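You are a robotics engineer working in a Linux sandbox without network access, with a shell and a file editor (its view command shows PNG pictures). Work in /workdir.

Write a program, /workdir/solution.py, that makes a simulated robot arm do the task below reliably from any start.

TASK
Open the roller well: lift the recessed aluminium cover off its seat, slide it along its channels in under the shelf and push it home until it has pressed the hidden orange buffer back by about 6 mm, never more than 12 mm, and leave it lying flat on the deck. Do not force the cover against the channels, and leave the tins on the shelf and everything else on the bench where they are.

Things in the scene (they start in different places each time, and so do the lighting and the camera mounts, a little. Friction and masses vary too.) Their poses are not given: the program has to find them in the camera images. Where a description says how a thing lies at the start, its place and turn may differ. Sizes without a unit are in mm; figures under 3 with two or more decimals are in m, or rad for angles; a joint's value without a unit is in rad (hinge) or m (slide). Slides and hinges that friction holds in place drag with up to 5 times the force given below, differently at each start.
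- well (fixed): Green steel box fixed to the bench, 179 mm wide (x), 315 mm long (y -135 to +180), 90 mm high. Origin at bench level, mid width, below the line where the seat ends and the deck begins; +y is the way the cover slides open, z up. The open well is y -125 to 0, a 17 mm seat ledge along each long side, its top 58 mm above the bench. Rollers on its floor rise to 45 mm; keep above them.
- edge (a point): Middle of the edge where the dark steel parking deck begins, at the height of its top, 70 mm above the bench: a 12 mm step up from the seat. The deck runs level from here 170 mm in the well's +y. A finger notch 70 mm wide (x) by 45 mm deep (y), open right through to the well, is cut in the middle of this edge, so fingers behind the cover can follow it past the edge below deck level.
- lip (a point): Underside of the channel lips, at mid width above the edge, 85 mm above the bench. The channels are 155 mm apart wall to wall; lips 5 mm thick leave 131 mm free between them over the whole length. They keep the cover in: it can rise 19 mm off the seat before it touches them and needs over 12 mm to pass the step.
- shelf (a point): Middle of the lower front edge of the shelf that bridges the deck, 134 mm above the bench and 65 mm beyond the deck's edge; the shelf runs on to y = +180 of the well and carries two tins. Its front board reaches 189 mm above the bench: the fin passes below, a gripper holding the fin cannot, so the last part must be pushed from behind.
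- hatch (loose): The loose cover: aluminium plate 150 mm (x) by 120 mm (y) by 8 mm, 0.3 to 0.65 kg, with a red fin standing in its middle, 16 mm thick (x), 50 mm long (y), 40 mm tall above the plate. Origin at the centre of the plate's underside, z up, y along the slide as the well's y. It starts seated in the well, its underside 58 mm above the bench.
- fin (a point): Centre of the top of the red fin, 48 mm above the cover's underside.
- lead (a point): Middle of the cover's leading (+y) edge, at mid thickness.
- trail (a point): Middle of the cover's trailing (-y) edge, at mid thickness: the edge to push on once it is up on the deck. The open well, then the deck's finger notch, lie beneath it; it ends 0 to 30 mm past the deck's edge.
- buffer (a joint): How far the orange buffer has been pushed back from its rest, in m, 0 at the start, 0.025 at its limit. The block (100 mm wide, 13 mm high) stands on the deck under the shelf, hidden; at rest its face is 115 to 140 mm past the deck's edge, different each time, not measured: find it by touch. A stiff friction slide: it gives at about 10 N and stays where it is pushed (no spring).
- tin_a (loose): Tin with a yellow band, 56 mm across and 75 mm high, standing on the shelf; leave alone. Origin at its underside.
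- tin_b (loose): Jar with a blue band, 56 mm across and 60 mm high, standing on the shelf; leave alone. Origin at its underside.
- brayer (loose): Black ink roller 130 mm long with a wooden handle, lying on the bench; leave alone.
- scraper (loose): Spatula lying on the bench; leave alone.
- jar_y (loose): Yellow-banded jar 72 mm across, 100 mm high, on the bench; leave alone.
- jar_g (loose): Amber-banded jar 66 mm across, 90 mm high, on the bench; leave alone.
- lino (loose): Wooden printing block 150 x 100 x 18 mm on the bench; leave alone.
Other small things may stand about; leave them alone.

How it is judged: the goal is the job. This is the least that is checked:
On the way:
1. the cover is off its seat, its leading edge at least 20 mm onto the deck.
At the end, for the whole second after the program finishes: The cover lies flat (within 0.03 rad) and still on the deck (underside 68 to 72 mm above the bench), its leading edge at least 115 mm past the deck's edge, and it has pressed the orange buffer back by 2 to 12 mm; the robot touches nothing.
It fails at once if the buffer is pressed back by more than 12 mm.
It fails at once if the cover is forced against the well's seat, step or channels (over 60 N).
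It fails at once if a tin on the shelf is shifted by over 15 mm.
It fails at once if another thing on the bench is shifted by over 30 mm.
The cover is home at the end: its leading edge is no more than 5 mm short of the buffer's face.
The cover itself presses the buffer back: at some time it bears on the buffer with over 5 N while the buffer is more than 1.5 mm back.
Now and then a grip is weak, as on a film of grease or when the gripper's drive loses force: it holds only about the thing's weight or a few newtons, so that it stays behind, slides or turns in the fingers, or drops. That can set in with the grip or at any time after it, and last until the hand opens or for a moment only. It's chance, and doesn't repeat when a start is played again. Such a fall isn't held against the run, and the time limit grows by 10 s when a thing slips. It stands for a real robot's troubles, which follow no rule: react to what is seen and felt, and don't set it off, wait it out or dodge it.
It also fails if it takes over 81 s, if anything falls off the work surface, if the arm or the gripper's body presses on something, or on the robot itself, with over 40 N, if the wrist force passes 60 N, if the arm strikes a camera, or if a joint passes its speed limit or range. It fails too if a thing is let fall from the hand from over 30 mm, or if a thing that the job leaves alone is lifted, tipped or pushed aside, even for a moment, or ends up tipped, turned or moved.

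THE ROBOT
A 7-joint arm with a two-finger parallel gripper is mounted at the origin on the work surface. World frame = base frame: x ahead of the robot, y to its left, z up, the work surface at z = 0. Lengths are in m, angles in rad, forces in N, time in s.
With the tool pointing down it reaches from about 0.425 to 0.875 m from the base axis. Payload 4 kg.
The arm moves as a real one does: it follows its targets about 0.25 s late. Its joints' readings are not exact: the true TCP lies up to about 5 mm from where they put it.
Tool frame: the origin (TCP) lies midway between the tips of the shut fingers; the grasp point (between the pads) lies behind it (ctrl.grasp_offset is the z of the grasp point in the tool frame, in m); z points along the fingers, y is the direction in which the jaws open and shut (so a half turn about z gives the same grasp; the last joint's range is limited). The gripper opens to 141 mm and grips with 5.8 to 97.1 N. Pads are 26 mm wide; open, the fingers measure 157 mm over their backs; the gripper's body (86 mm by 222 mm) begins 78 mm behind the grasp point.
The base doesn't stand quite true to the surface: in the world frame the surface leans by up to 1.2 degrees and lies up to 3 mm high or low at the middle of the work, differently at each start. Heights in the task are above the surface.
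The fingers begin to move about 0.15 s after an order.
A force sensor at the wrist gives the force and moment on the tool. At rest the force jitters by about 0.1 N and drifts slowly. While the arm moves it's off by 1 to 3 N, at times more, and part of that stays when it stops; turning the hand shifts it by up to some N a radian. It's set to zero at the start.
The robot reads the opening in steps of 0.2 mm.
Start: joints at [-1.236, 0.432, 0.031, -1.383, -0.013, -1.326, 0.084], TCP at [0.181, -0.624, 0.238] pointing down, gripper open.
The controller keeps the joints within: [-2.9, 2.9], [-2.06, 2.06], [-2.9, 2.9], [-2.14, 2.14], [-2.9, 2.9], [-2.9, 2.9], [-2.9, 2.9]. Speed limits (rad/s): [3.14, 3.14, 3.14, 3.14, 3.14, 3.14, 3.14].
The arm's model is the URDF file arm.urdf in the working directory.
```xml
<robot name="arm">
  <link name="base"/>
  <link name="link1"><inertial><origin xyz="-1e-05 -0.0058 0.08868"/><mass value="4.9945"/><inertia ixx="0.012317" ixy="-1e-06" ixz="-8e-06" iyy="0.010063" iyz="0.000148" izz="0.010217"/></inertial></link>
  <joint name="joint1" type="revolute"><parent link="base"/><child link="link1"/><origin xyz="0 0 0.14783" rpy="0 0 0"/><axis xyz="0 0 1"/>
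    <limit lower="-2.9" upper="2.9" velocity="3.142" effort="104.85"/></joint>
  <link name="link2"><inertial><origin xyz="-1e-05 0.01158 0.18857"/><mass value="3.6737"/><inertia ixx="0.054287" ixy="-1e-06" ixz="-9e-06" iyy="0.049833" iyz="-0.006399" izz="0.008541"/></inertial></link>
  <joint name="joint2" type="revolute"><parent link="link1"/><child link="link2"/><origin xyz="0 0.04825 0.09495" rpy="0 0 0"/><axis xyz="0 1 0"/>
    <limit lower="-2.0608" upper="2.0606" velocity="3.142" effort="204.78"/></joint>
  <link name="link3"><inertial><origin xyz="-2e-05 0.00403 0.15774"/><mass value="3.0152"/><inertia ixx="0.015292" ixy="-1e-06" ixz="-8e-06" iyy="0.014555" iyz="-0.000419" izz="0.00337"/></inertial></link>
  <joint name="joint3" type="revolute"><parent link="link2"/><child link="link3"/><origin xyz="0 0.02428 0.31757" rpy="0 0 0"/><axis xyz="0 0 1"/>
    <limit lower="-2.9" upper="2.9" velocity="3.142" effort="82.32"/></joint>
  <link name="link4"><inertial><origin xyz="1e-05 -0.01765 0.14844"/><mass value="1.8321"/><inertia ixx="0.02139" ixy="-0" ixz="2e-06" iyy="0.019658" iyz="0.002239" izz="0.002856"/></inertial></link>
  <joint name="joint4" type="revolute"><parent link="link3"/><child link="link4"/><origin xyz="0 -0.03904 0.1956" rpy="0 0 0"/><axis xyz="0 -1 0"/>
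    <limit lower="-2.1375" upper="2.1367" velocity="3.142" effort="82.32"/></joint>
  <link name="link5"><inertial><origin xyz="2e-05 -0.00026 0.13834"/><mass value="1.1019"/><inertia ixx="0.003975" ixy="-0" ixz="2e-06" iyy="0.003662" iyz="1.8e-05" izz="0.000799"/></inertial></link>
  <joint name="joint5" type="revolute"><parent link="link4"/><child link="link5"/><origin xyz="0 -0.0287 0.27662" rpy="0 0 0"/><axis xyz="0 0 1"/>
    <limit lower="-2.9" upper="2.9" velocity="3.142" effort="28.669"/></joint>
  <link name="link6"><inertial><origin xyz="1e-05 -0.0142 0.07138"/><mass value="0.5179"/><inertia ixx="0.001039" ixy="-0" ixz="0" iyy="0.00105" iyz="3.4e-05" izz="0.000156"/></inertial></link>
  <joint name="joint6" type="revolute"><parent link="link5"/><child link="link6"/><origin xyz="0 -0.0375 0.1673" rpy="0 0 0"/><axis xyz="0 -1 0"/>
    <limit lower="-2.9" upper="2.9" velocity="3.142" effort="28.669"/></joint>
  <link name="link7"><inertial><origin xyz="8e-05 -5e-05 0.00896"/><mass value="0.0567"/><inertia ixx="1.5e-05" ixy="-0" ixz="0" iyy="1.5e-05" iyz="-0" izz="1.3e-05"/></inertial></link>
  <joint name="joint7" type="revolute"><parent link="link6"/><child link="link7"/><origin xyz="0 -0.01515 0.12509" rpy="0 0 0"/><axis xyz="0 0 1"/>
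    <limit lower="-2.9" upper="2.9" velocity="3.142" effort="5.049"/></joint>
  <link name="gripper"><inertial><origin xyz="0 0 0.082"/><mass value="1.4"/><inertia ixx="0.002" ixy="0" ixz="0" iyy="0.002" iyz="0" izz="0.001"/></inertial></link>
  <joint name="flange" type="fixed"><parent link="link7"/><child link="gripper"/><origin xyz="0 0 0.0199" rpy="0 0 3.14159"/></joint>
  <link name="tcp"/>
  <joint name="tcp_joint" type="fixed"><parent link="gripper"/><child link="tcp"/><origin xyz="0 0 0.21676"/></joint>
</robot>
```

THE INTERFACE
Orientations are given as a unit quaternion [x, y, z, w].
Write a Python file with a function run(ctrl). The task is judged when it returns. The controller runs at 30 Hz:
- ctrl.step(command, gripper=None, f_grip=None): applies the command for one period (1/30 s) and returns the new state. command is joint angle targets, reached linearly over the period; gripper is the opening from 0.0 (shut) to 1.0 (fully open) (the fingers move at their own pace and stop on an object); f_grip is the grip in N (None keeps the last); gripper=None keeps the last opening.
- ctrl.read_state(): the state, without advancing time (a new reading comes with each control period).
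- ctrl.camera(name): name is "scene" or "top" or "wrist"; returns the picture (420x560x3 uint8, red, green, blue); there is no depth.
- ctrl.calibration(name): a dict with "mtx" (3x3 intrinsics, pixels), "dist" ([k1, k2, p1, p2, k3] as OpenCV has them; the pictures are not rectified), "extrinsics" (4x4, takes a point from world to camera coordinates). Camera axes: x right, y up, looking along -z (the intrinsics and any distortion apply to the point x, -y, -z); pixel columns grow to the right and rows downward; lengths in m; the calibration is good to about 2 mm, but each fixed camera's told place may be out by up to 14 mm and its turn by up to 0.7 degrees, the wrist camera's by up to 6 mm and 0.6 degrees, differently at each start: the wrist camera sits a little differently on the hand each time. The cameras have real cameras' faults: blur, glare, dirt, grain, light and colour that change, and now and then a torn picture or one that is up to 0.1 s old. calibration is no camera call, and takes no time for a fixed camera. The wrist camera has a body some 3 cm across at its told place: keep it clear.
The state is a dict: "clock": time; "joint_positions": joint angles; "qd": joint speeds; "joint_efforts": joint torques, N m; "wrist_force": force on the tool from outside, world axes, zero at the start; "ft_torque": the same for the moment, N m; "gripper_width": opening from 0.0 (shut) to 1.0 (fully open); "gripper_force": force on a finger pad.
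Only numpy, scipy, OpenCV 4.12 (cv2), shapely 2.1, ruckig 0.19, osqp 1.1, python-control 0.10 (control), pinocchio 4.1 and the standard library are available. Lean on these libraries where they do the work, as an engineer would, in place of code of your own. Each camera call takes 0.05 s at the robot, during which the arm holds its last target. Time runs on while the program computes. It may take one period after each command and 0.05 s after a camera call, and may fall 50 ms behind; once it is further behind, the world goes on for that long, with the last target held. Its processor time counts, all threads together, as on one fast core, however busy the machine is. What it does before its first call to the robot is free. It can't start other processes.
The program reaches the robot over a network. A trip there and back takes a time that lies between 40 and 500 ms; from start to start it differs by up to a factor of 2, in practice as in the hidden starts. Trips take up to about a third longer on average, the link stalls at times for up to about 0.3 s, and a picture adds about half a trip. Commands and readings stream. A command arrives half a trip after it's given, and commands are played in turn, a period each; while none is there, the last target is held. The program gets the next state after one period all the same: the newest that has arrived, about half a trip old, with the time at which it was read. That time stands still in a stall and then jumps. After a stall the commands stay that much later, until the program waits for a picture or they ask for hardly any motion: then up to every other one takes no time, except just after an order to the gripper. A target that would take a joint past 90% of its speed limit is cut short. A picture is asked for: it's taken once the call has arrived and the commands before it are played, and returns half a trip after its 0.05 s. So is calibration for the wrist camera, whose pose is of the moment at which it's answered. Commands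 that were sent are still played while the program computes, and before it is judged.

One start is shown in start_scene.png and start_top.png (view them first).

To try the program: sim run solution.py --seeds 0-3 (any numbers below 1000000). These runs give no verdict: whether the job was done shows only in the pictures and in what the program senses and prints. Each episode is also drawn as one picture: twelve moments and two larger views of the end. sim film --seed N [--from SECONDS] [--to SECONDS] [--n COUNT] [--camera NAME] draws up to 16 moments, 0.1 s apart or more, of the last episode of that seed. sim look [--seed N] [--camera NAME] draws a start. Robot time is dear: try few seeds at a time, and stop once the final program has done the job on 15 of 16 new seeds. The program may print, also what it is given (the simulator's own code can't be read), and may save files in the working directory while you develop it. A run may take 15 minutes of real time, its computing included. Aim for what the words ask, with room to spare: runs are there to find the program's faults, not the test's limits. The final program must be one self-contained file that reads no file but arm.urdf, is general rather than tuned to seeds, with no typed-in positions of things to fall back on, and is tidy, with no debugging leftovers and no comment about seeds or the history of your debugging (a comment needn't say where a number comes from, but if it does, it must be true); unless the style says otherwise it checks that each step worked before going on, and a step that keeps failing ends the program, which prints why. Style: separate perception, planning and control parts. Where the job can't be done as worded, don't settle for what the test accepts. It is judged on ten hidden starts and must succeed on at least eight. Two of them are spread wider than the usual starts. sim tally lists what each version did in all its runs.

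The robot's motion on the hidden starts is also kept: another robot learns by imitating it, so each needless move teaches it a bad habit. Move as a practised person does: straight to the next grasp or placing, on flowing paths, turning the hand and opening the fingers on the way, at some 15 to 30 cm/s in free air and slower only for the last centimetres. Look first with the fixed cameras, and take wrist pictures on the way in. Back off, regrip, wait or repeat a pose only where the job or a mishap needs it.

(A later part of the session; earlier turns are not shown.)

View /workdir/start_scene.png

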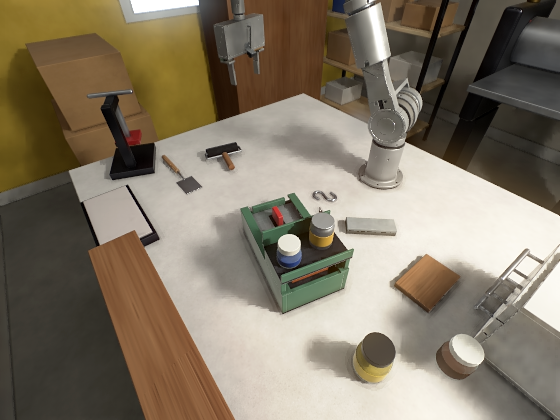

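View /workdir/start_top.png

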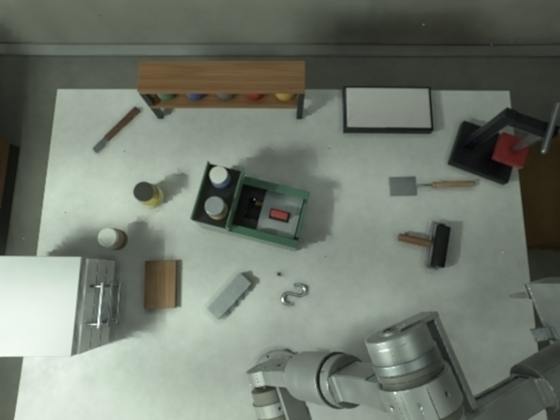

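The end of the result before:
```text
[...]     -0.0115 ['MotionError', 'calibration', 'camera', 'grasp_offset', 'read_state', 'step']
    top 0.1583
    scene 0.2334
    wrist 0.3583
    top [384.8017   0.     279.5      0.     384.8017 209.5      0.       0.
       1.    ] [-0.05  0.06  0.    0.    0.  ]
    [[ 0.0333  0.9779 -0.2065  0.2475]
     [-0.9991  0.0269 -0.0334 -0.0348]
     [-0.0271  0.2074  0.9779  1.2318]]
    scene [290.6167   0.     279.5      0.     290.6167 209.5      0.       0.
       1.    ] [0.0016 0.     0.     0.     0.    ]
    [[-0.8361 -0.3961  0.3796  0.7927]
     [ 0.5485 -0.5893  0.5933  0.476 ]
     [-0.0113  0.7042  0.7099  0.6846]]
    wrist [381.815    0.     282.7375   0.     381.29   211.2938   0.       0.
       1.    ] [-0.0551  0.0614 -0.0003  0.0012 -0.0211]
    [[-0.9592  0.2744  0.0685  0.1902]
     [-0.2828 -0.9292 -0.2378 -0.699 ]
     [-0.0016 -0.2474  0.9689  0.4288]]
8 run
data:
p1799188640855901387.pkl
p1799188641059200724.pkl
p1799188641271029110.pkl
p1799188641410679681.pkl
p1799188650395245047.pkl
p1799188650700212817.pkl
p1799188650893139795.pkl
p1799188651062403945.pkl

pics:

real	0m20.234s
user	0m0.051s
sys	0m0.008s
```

```bash
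cd /workdir; cat > dev/v1.py <<'E'
import pickle,glob,cv2,numpy as np
D=[pickle.load(open(f,'rb')) for f in sorted(glob.glob('data/p*.pkl'))]
for n,sl,k in (("top",np.s_[120:300,170:370],2.4),("scene",np.s_[150:350,190:410],2.2)):
    ims=[cv2.resize(d[n][0][sl],None,fx=k,fy=k,interpolation=cv2.INTER_CUBIC) for d in D]
    cv2.imwrite('pics/%s.png'%n,np.vstack([np.hstack(ims[:4]),np.hstack(ims[4:8])])[...,::-1])
E
python3 dev/v1.py; sim look --seed 0 --camera wrist; ls . pics
```

View /workdir/pics/top.png

View /workdir/pics/scene.png

```text
picture: /workdir/pics/look_1.png
.:
arm.urdf
data
dev
pics
start_scene.png
start_top.png

pics:
look_1.png
scene.png
top.png
```

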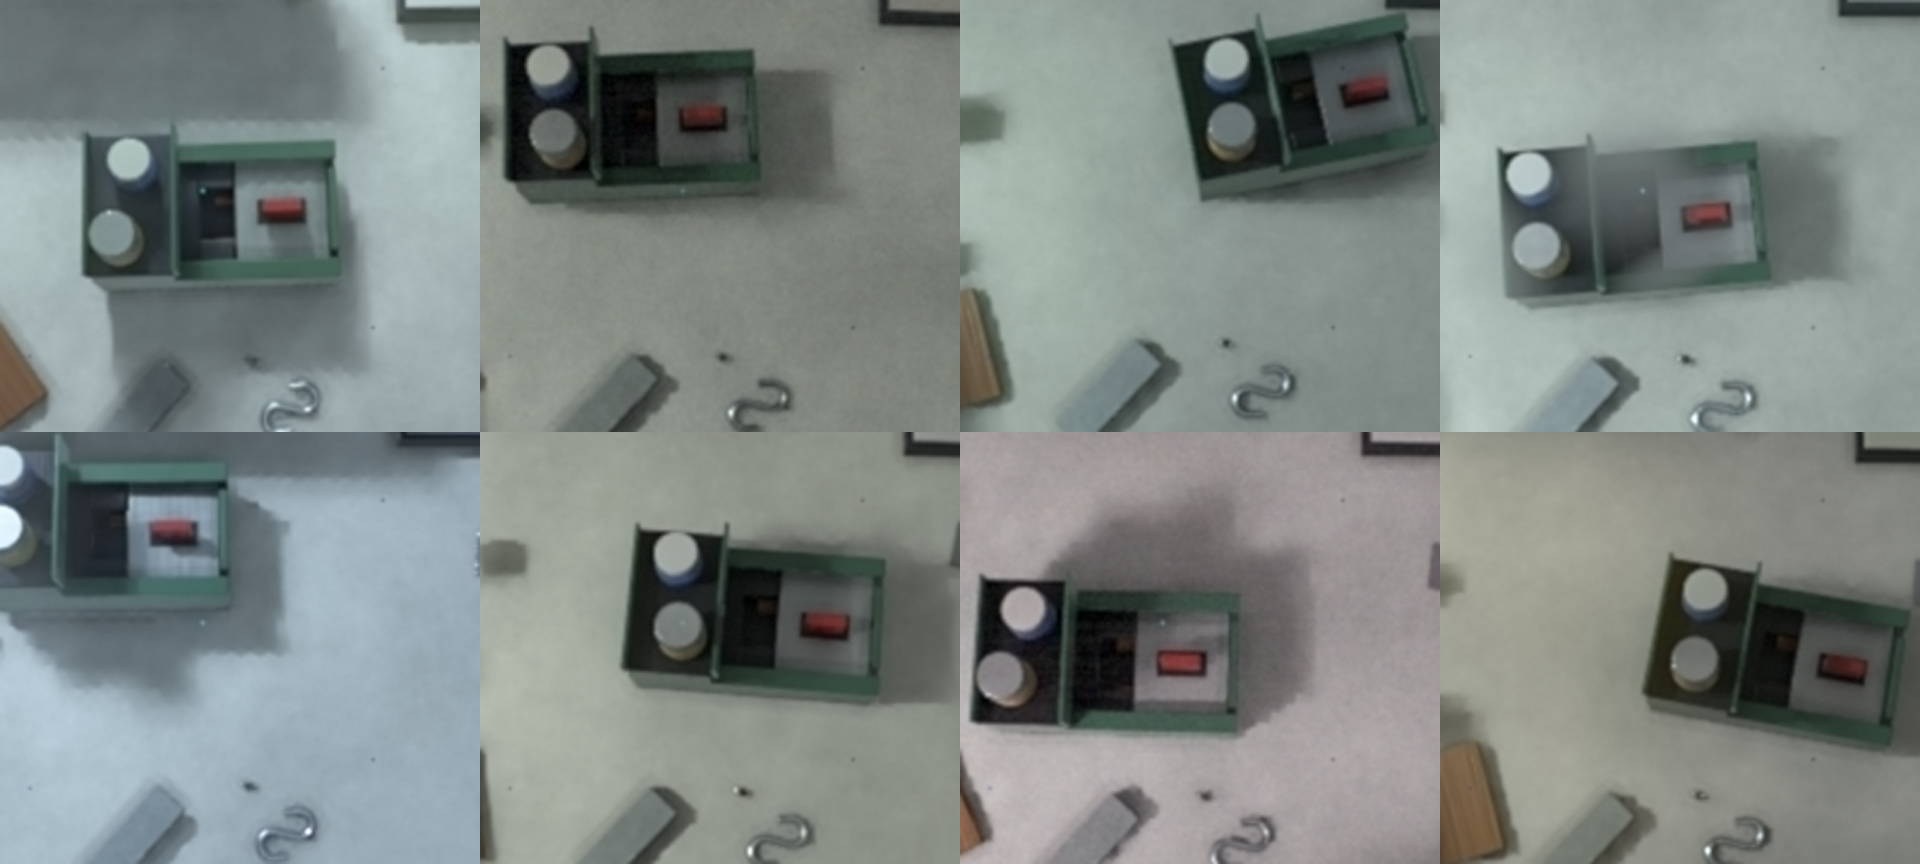

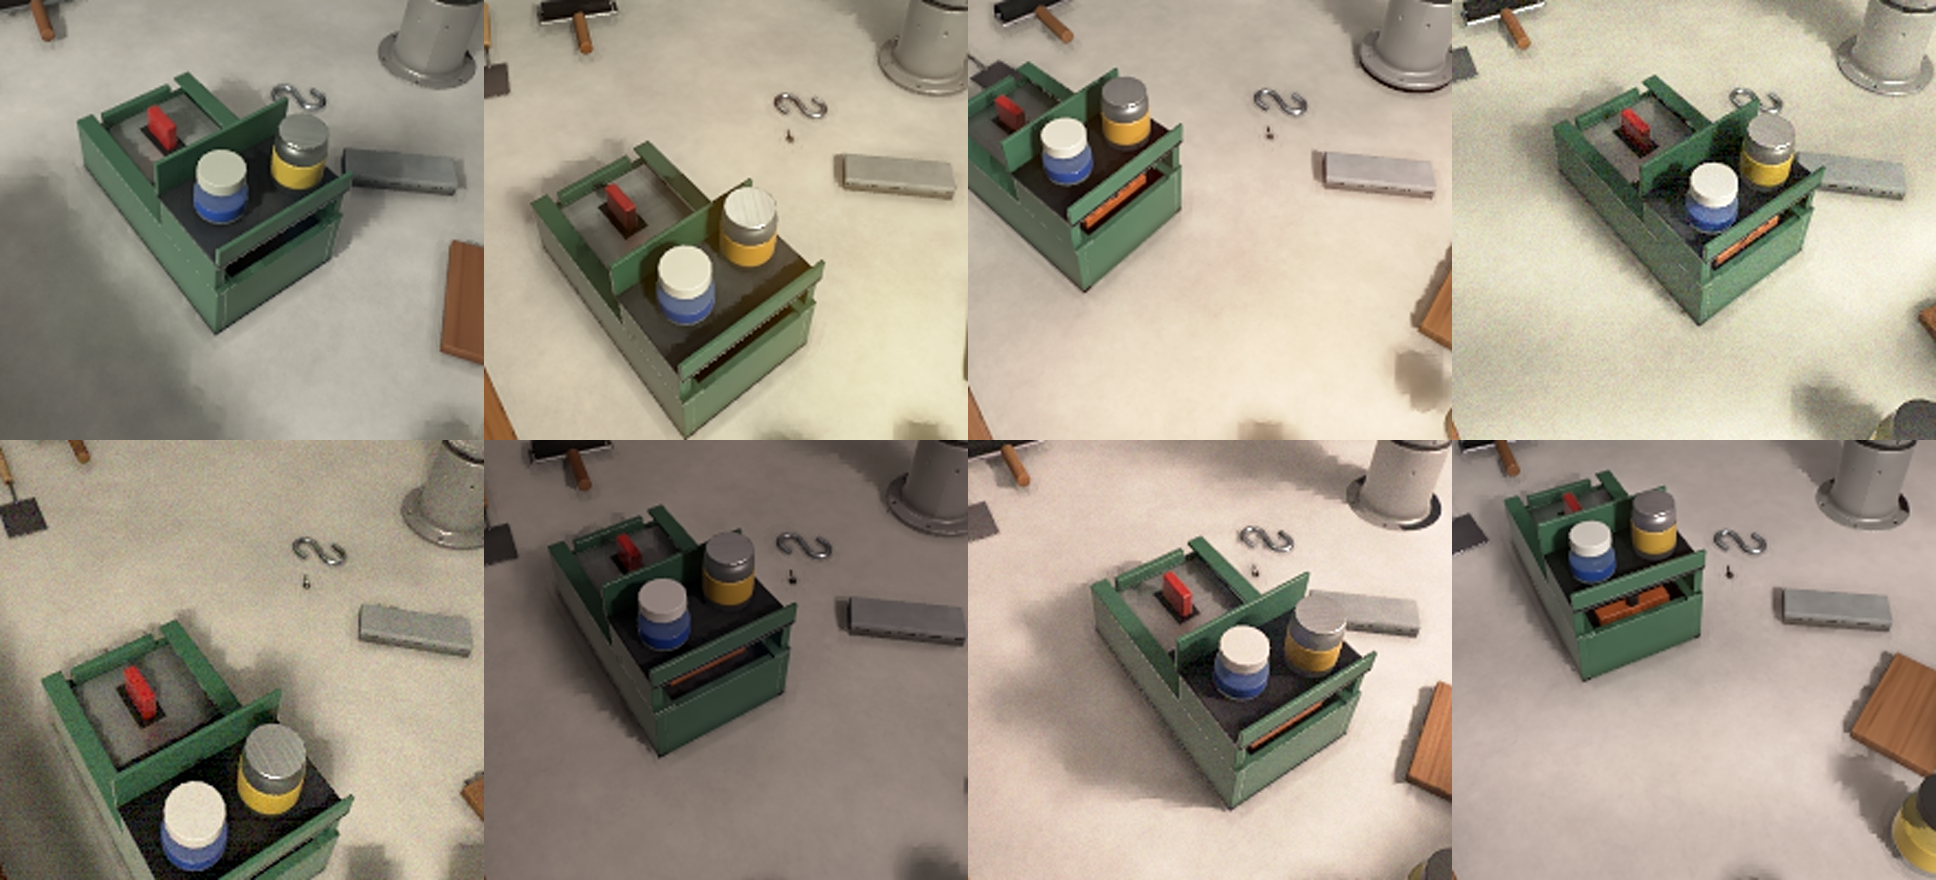

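```bash
cd /workdir; cat > dev/base.py <<'E'
import numpy as np, cv2, pinocchio as pin, pickle, time
from scipy.spatial.transform import Rotation as Rot
np.set_printoptions(precision=4,suppress=True,linewidth=160)
M=pin.buildModelFromUrdf('arm.urdf'); Dt=M.createData(); F=M.getFrameId('tcp')
def fk(q):
    pin.framesForwardKinematics(M,Dt,np.asarray(q,float)); return Dt.oMf[F].homogeneous.copy()
def ik(T,q,n=6):
    q=q.copy(); W=np.array([1,1,.15,1,.5,1,1])
    for _ in range(n):
        C=fk(q); e=np.r_[T[:3,3]-C[:3,3],pin.log3(T[:3,:3]@C[:3,:3].T)]
        J=pin.computeFrameJacobian(M,Dt,q,F,pin.LOCAL_WORLD_ALIGNED)*W
        q+=W*(J.T@np.linalg.solve(J@J.T+1e-6*np.eye(6),e))
    return q
def back(c,uv,z):
    p=cv2.undistortPoints(np.array(uv,float).reshape(-1,1,2),np.array(c['mtx']),np.array(c['dist'])).reshape(-1,2)
    T=np.linalg.inv(c['extrinsics']); d=np.c_[p[:,0],-p[:,1],-np.ones(len(p))]@T[:3,:3].T
    return T[:3,3]+d*((z-T[2,3])/d[:,2])[:,None]
def coarse(im,c):
    f=cv2.GaussianBlur(im.astype(np.float32),(0,0),.8); s=f.sum(2)+20
    red=(f[...,0]-np.maximum(f[...,1],f[...,2]))/s
    m=(red>.17); m[:110]=0; m[:,420:]=0; m[:,:200]=0; m[300:]=0
    n,l,st,ce=cv2.connectedComponentsWithStats(m.astype(np.uint8)); k=1+np.argmax(st[1:,4])
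    v,u=np.nonzero(l==k); P=back(c,np.c_[u,v],.1)[:,:2]; w,V=np.linalg.eigh(np.cov(P.T)); a=V[:,1]*np.sign(V[1,1])
    return P.mean(0),np.arctan2(-a[0],a[1])
E
cat > dev/t.py <<'E'
exec(open('dev/base.py').read())
import glob
for f in sorted(glob.glob('data/p*.pkl')):
    d=pickle.load(open(f,'rb')); T=fk(d['s']['joint_positions'])
    X=np.linalg.inv(T)@np.linalg.inv(d['wrist'][1]['extrinsics']); print(X[:3,3],Rot.from_matrix(X[:3,:3]).as_rotvec(),coarse(*d['top']),T[:3,3])
print(T,X)
E
python3 dev/t.py
cat dev/base.py > dev/probe2.py; cat >> dev/probe2.py <<'E'
def run(ctrl):
    log=[];pics=[]
    im=ctrl.camera('top'); c=ctrl.calibration('top'); p,yaw=coarse(im,c)
    Rw=Rot.from_euler('z',yaw).as_matrix(); o=np.r_[p,0]+Rw@[0,.0625,0]
    S={'q':np.array(ctrl.read_state()['joint_positions'])}; S['T']=fk(S['q'])
    X=np.linalg.inv(S['T'])@np.linalg.inv(ctrl.calibration('wrist')['extrinsics']); sg=np.sign(X[0,3])
    R0=np.array([[0,-sg,0],[-sg,0,0],[0,0,-1.]])
    def pose(x,y,z,t=8):
        T=np.eye(4); T[:3,:3]=Rw@Rot.from_euler('x',t,degrees=True).as_matrix()@R0; T[:3,3]=o+Rw@[x,y,z]; return T
    def go(T,dur,g,hold=20):
        A=S['T']; w=pin.log3(T[:3,:3]@A[:3,:3].T); n=int(dur*30)
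        for i in range(1,n+hold+1):
            s=min(1,i/n); s=s**3*(10-15*s+6*s*s); B=np.eye(4); B[:3,:3]=pin.exp3(w*s)@A[:3,:3]; B[:3,3]=A[:3,3]+s*(T[:3,3]-A[:3,3])
            S['q']=ik(B,S['q'],2); st=ctrl.step(S['q'],gripper=g); log.append((S['q'].copy(),st))
        S['T']=T
    def pic(): pics.append((ctrl.camera('wrist'),ctrl.calibration('wrist'),ctrl.read_state(),len(log)))
    pic()
    go(pose(0,-.075,.19),3,.4); pic()
    go(pose(0,-.066,.135),1,.4); pic()
    go(pose(0,-.066,.135),.2,.0); pic()
    go(pose(0,-.066,.15),.6,.25); pic()
    go(pose(0,-.03,.15),1,.25); pic()
    go(pose(0,-.066,.15),1,.25); pic()
    go(pose(0.005,-.066,.15),1,.25); pic()
    go(pose(0,-.066,.15),1,.4); pic()
    go(pose(0,-.066,.085),1,.4); pic()
    pickle.dump(dict(log=log,pics=pics,o=o,yaw=yaw,top=(im,c),scene=(ctrl.camera('scene'),ctrl.calibration('scene'))),open('/workdir/data/w%d.pkl'%time.time_ns(),'wb'))
E
sim run dev/probe2.py --seeds 0-1
```

```text
[ 0.0747  0.016  -0.1966] [2.0956 2.0947 0.2523] (array([ 0.4897, -0.0181]), np.float64(0.0033602755092991894)) [ 0.1816 -0.6234  0.2381]
[ 0.0746  0.0162 -0.1966] [2.0951 2.0946 0.2524] (array([0.6345, 0.039 ]), np.float64(0.019672963229862842)) [ 0.1839 -0.6208  0.2362]
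[ 0.0747  0.0158 -0.1967] [2.096  2.0944 0.2521] (array([ 0.6401, -0.1779]), np.float64(0.4579987922310546)) [ 0.185  -0.6242  0.2351]
[ 0.0747  0.0159 -0.1965] [2.0956 2.0943 0.2525] (array([ 0.4988, -0.0277]), np.float64(0.2551029211130672)) [ 0.1848 -0.6205  0.233 ]
seed 0: ran (22.06 s)
  peaks (forces smoothed over 0.04 s; joint_speed as a share of its limit): {'wrist_N': 1.32, 'joint_speed': 0.26}
seed 1: ran (21.32 s)
  peaks (forces smoothed over 0.04 s; joint_speed as a share of its limit): {'wrist_N': 1.27, 'joint_speed': 0.29}
seed 0 drawn, picture: /workdir/pics/film_10_0.png
seed 1 drawn, picture: /workdir/pics/film_10_1.png
2 run
Traceback (most recent call last):
  File "/workdir/dev/t.py", line 5, in <module>
    X=np.linalg.inv(T)@np.linalg.inv(d['wrist'][1]['extrinsics']); print(X[:3,3],Rot.from_matrix(X[:3,:3]).as_rotvec(),coarse(*d['top']),T[:3,3])
                                                                                                                       ~~~~~~^^^^^^^^^^^
  File "<string>", line 22, in coarse
ValueError: attempt to get argmax of an empty sequence
```

```bash
cd /workdir; python3 -c "import matplotlib; print(matplotlib.__version__)"; cat > dev/v2.py <<'E'
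exec(open('dev/base.py').read())
import glob
D=[pickle.load(open(f,'rb')) for f in sorted(glob.glob('data/w*.pkl'))]
rows=[np.hstack([d['pics'][i][0] for i in ii]) for d in D for ii in ((1,2,3),(4,5,9))]
cv2.imwrite('pics/w.png',np.vstack(rows[:3])[...,::-1])
for d in D:
  for im,c,s,n in d['pics'][1:]:
    q=s['joint_positions'];qc=d['log'][n-1][0]
    X=np.linalg.inv(fk(q))@np.linalg.inv(c['extrinsics'])
    print((q-qc)*1e3,(fk(q)-fk(qc))[:3,3]*1e3,X[:3,3]*1e3,s['wrist_force'])
E
python3 dev/v2.py
```

View /workdir/pics/w.png

View /workdir/pics/film_10_0.png

```text
3.11.2
[-0.0984  0.0078 -0.0167 -0.0176 -0.0112 -0.0039  0.0234] [-0.0165 -0.0591 -0.0105] [  74.6553   16.1181 -196.5635] [-0.5152 -0.3057 -0.3591]
[-0.0081 -0.033   0.1386  0.0243 -0.0037 -0.0028  0.0056] [0.03   0.0625 0.0235] [  74.6498   16.1152 -196.5591] [-0.5127 -0.1124  0.2291]
[-0.0046  0.0065  0.1359  0.0033 -0.0058 -0.0181  0.0146] [ 0.0073  0.0639 -0.0034] [  74.6447   16.1144 -196.5641] [-0.4548 -0.104   0.0172]
[ 0.1983  0.0055  0.1688 -0.0264  0.0373 -0.0175 -0.0139] [-0.0021  0.1935 -0.0143] [  74.6501   16.1142 -196.5596] [-0.3784 -0.2162 -0.3205]
[-0.1216  0.0011  0.1719  0.0049 -0.0279 -0.0107 -0.003 ] [ 0.0109  0.0173 -0.0003] [  74.645    16.1136 -196.5596] [ 0.3103 -0.1612 -0.1282]
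[-0.8923 -0.0679  0.0338 -0.0875  0.042  -0.1281 -0.0659] [-0.1073 -0.3994  0.0008] [  74.6498   16.1156 -196.5627] [ 0.0213 -0.0318  0.063 ]
[ 0.0629 -0.0006 -0.028  -0.0085 -0.0191  0.0057 -0.0111] [-0.0044  0.0112 -0.0026] [  74.6509   16.1157 -196.5638] [-0.3603  0.0191 -0.2049]
[-0.051  -0.0013  0.0307  0.0055 -0.0628 -0.0117  0.0374] [ 0.0002 -0.0295  0.0025] [  74.6471   16.1155 -196.5629] [ 0.0977 -0.3239  0.0792]
[-0.0545 -0.044  -0.2399  0.0294 -0.0035 -0.0088  0.0037] [-0.001  -0.1507  0.035 ] [  74.6501   16.1162 -196.561 ] [-0.1941 -0.4928  0.0251]
[-0.0364 -0.0061 -0.0133 -0.0106 -0.0084 -0.011   0.0151] [-0.0125 -0.0268 -0.0006] [  74.6502   16.1156 -196.5608] [-0.0022 -0.1541 -0.5055]
[-0.005  -0.0136  0.1769  0.0172  0.0005  0.0034  0.0111] [0.0309 0.0856 0.0104] [  74.6484   16.1164 -196.5643] [-0.0029  0.3539 -0.2826]
[ 0.0016 -0.0005  0.1762  0.0071 -0.006   0.0021  0.0136] [0.0231 0.0871 0.0003] [  74.6475   16.1177 -196.5594] [ 0.0057  0.3057 -0.2911]
[ 0.1717  0.0075  0.1974 -0.0307  0.0573  0.0156 -0.0166] [ 0.0132  0.2036 -0.018 ] [  74.6485   16.1154 -196.5601] [ 0.1623 -0.1302 -0.2713]
[-0.0378  0.0069 -0.5905  0.0044 -0.0091 -0.0043 -0.0035] [-0.0394 -0.3142  0.0053] [  74.6477   16.1149 -196.5624] [-0.1936  0.1166 -0.4756]
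[ 0.1061 -0.0068  0.1485 -0.0197  0.0337  0.0064  0.0093] [ 0.0103  0.1385 -0.006 ] [  74.6439   16.1096 -196.5644] [-0.0465  0.4518 -0.343 ]
[ 0.0469 -0.0049 -0.086  -0.0034 -0.1658 -0.0006 -0.0121] [-0.0111 -0.0735  0.003 ] [  74.647    16.1161 -196.5596] [-0.2494  0.038  -0.4241]
[-0.0378 -0.0107  0.0059  0.0053 -0.0389 -0.0181  0.0514] [-0.0035 -0.0282  0.0077] [  74.6516   16.1166 -196.5607] [ 0.0157  0.0775 -0.6616]
[ 0.0297 -0.0312 -0.184   0.0209 -0.0633 -0.0062 -0.001 ] [-0.0026 -0.1001  0.0259] [  74.6503   16.1165 -196.5649] [-0.0119  0.2399  0.0737]
```

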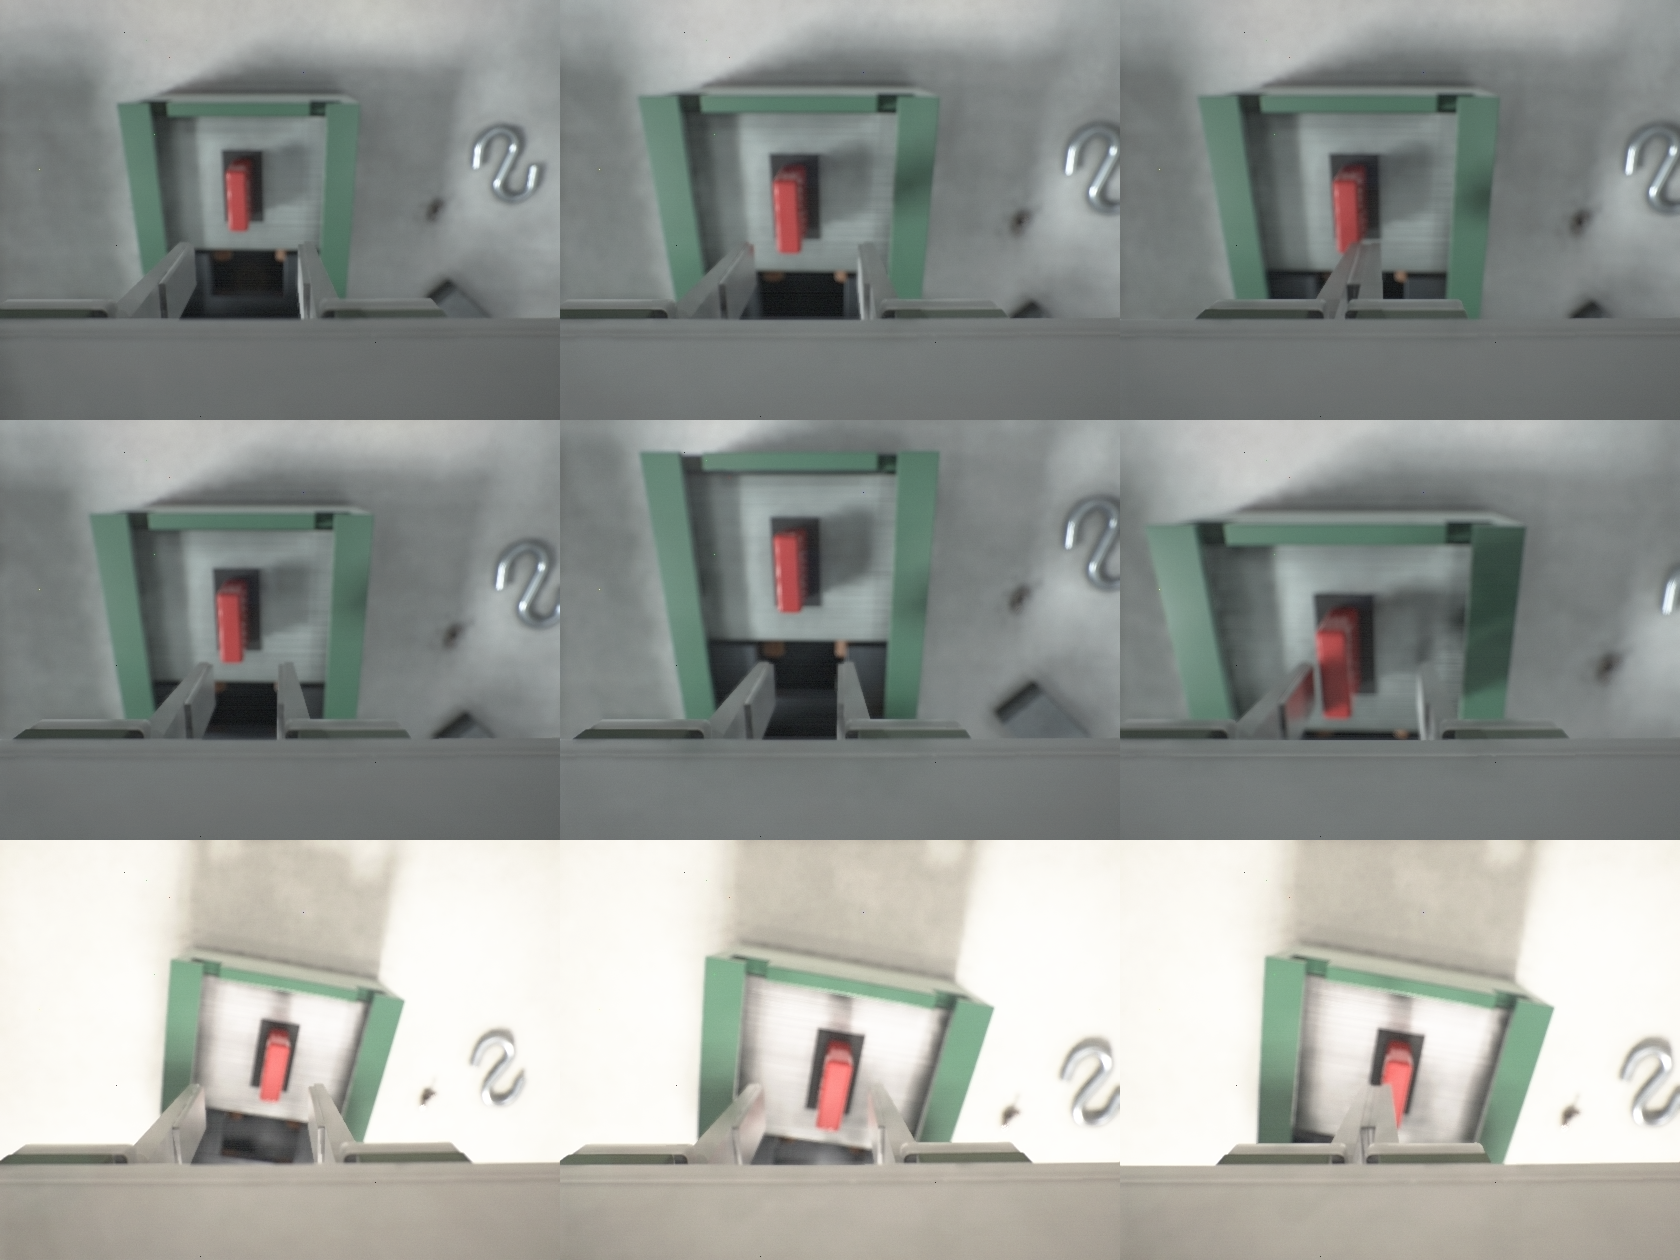

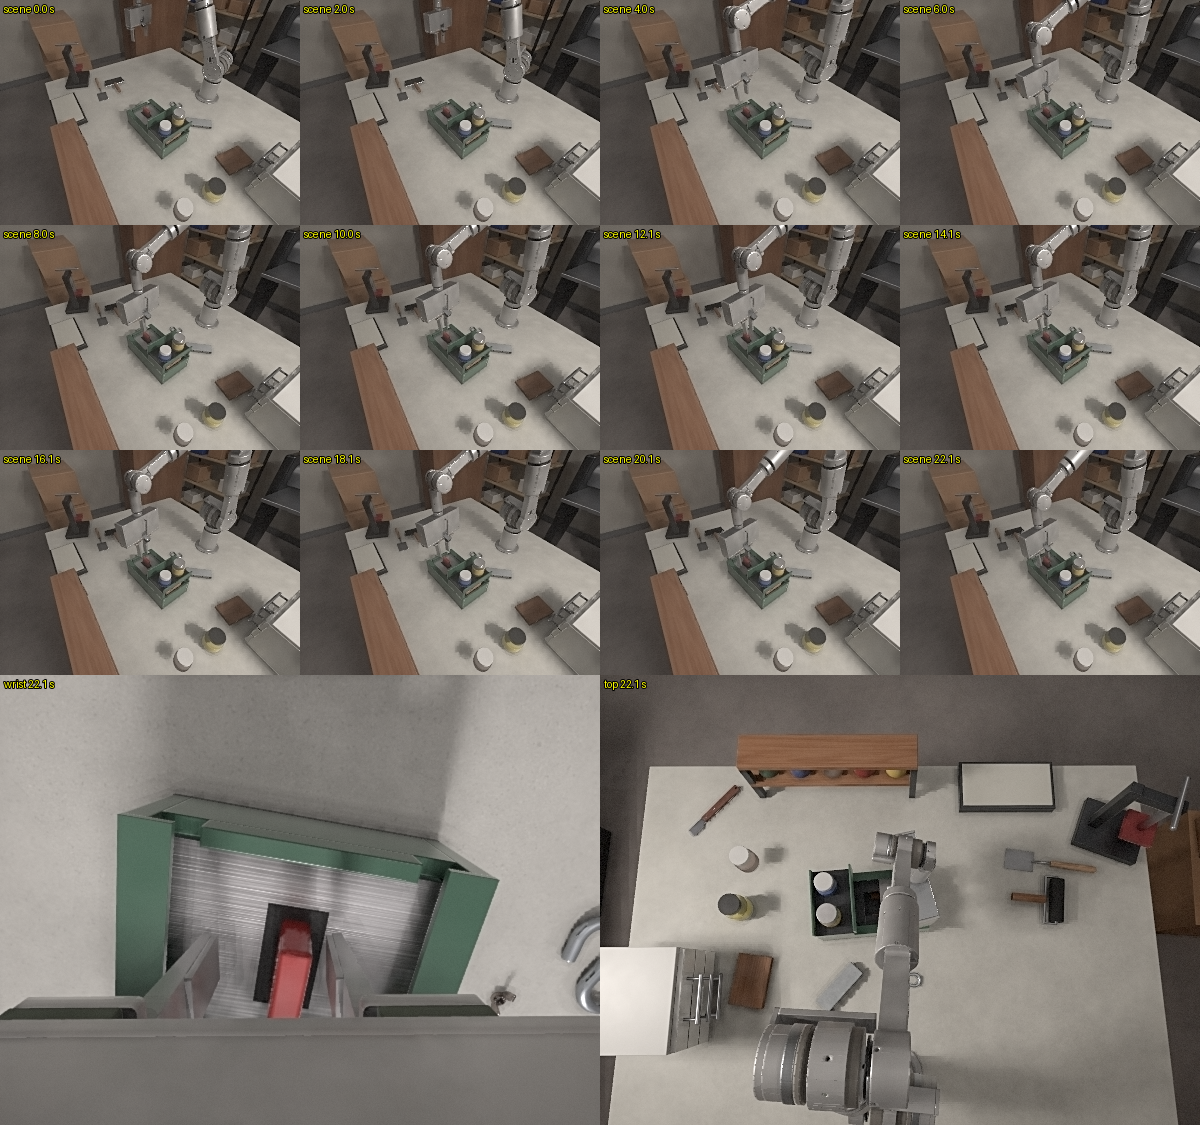

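```bash
cd /workdir; cat > dev/v3.py <<'E'
exec(open('dev/base.py').read())
import glob, matplotlib; matplotlib.use('Agg'); import matplotlib.pyplot as plt
D=[pickle.load(open(f,'rb')) for f in sorted(glob.glob('data/w*.pkl'))]
P=[pickle.load(open(f,'rb')) for f in sorted(glob.glob('data/p*.pkl'))]
def proj(c,P):
    E=np.array(c['extrinsics']); p=(P@E[:3,:3].T+E[:3,3])*[1,-1,-1]
    return cv2.projectPoints(p,np.zeros(3),np.zeros(3),np.array(c['mtx']),np.array(c['dist']))[0].reshape(-1,2)
rows=[]
for d in D:
  for i in (1,9):
    im,c,s,n=d['pics'][i]; T=fk(s['joint_positions']); w=s['gripper_width']*.141/2
    k=6; z=cv2.resize(im[230:330,90:390],None,fx=k,fy=k,interpolation=cv2.INTER_CUBIC)
    pts=np.array([[.013,sy*(w+t),zz] for sy in(-1,1) for t in (0,.008) for zz in (0,-.023,-.046)])
    for u,v in proj(c,pts@T[:3,:3].T+T[:3,3]): cv2.circle(z,(int((u-90+.5)*k),int((v-230+.5)*k)),3,(0,0,255),-1)
    rows.append(z)
cv2.imwrite('pics/f.png',np.vstack(rows[:3])[...,::-1])
cv2.imwrite('pics/f0.png',np.vstack([np.hstack([p['wrist'][0] for p in P[i:i+3]]) for i in (0,3)])[...,::-1])
fig,ax=plt.subplots(4,2,figsize=(18,12))
for j,d in enumerate(D):
    L=d['log']; pc=np.array([fk(q)[:3,3] for q,s in L]); pm=np.array([fk(s['joint_positions'])[:3,3] for q,s in L])
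    for a in range(3): ax[a,j].plot(pc[75:,a]*1e3); ax[a,j].plot(pm[75:,a]*1e3); ax[a,j].grid()
    ax[3,j].plot([s['wrist_force'] for q,s in L])
plt.tight_layout(); plt.savefig('pics/tr.png',dpi=90)
E
python3 dev/v3.py
```

View /workdir/pics/f.png

View /workdir/pics/f0.png

View /workdir/pics/tr.png

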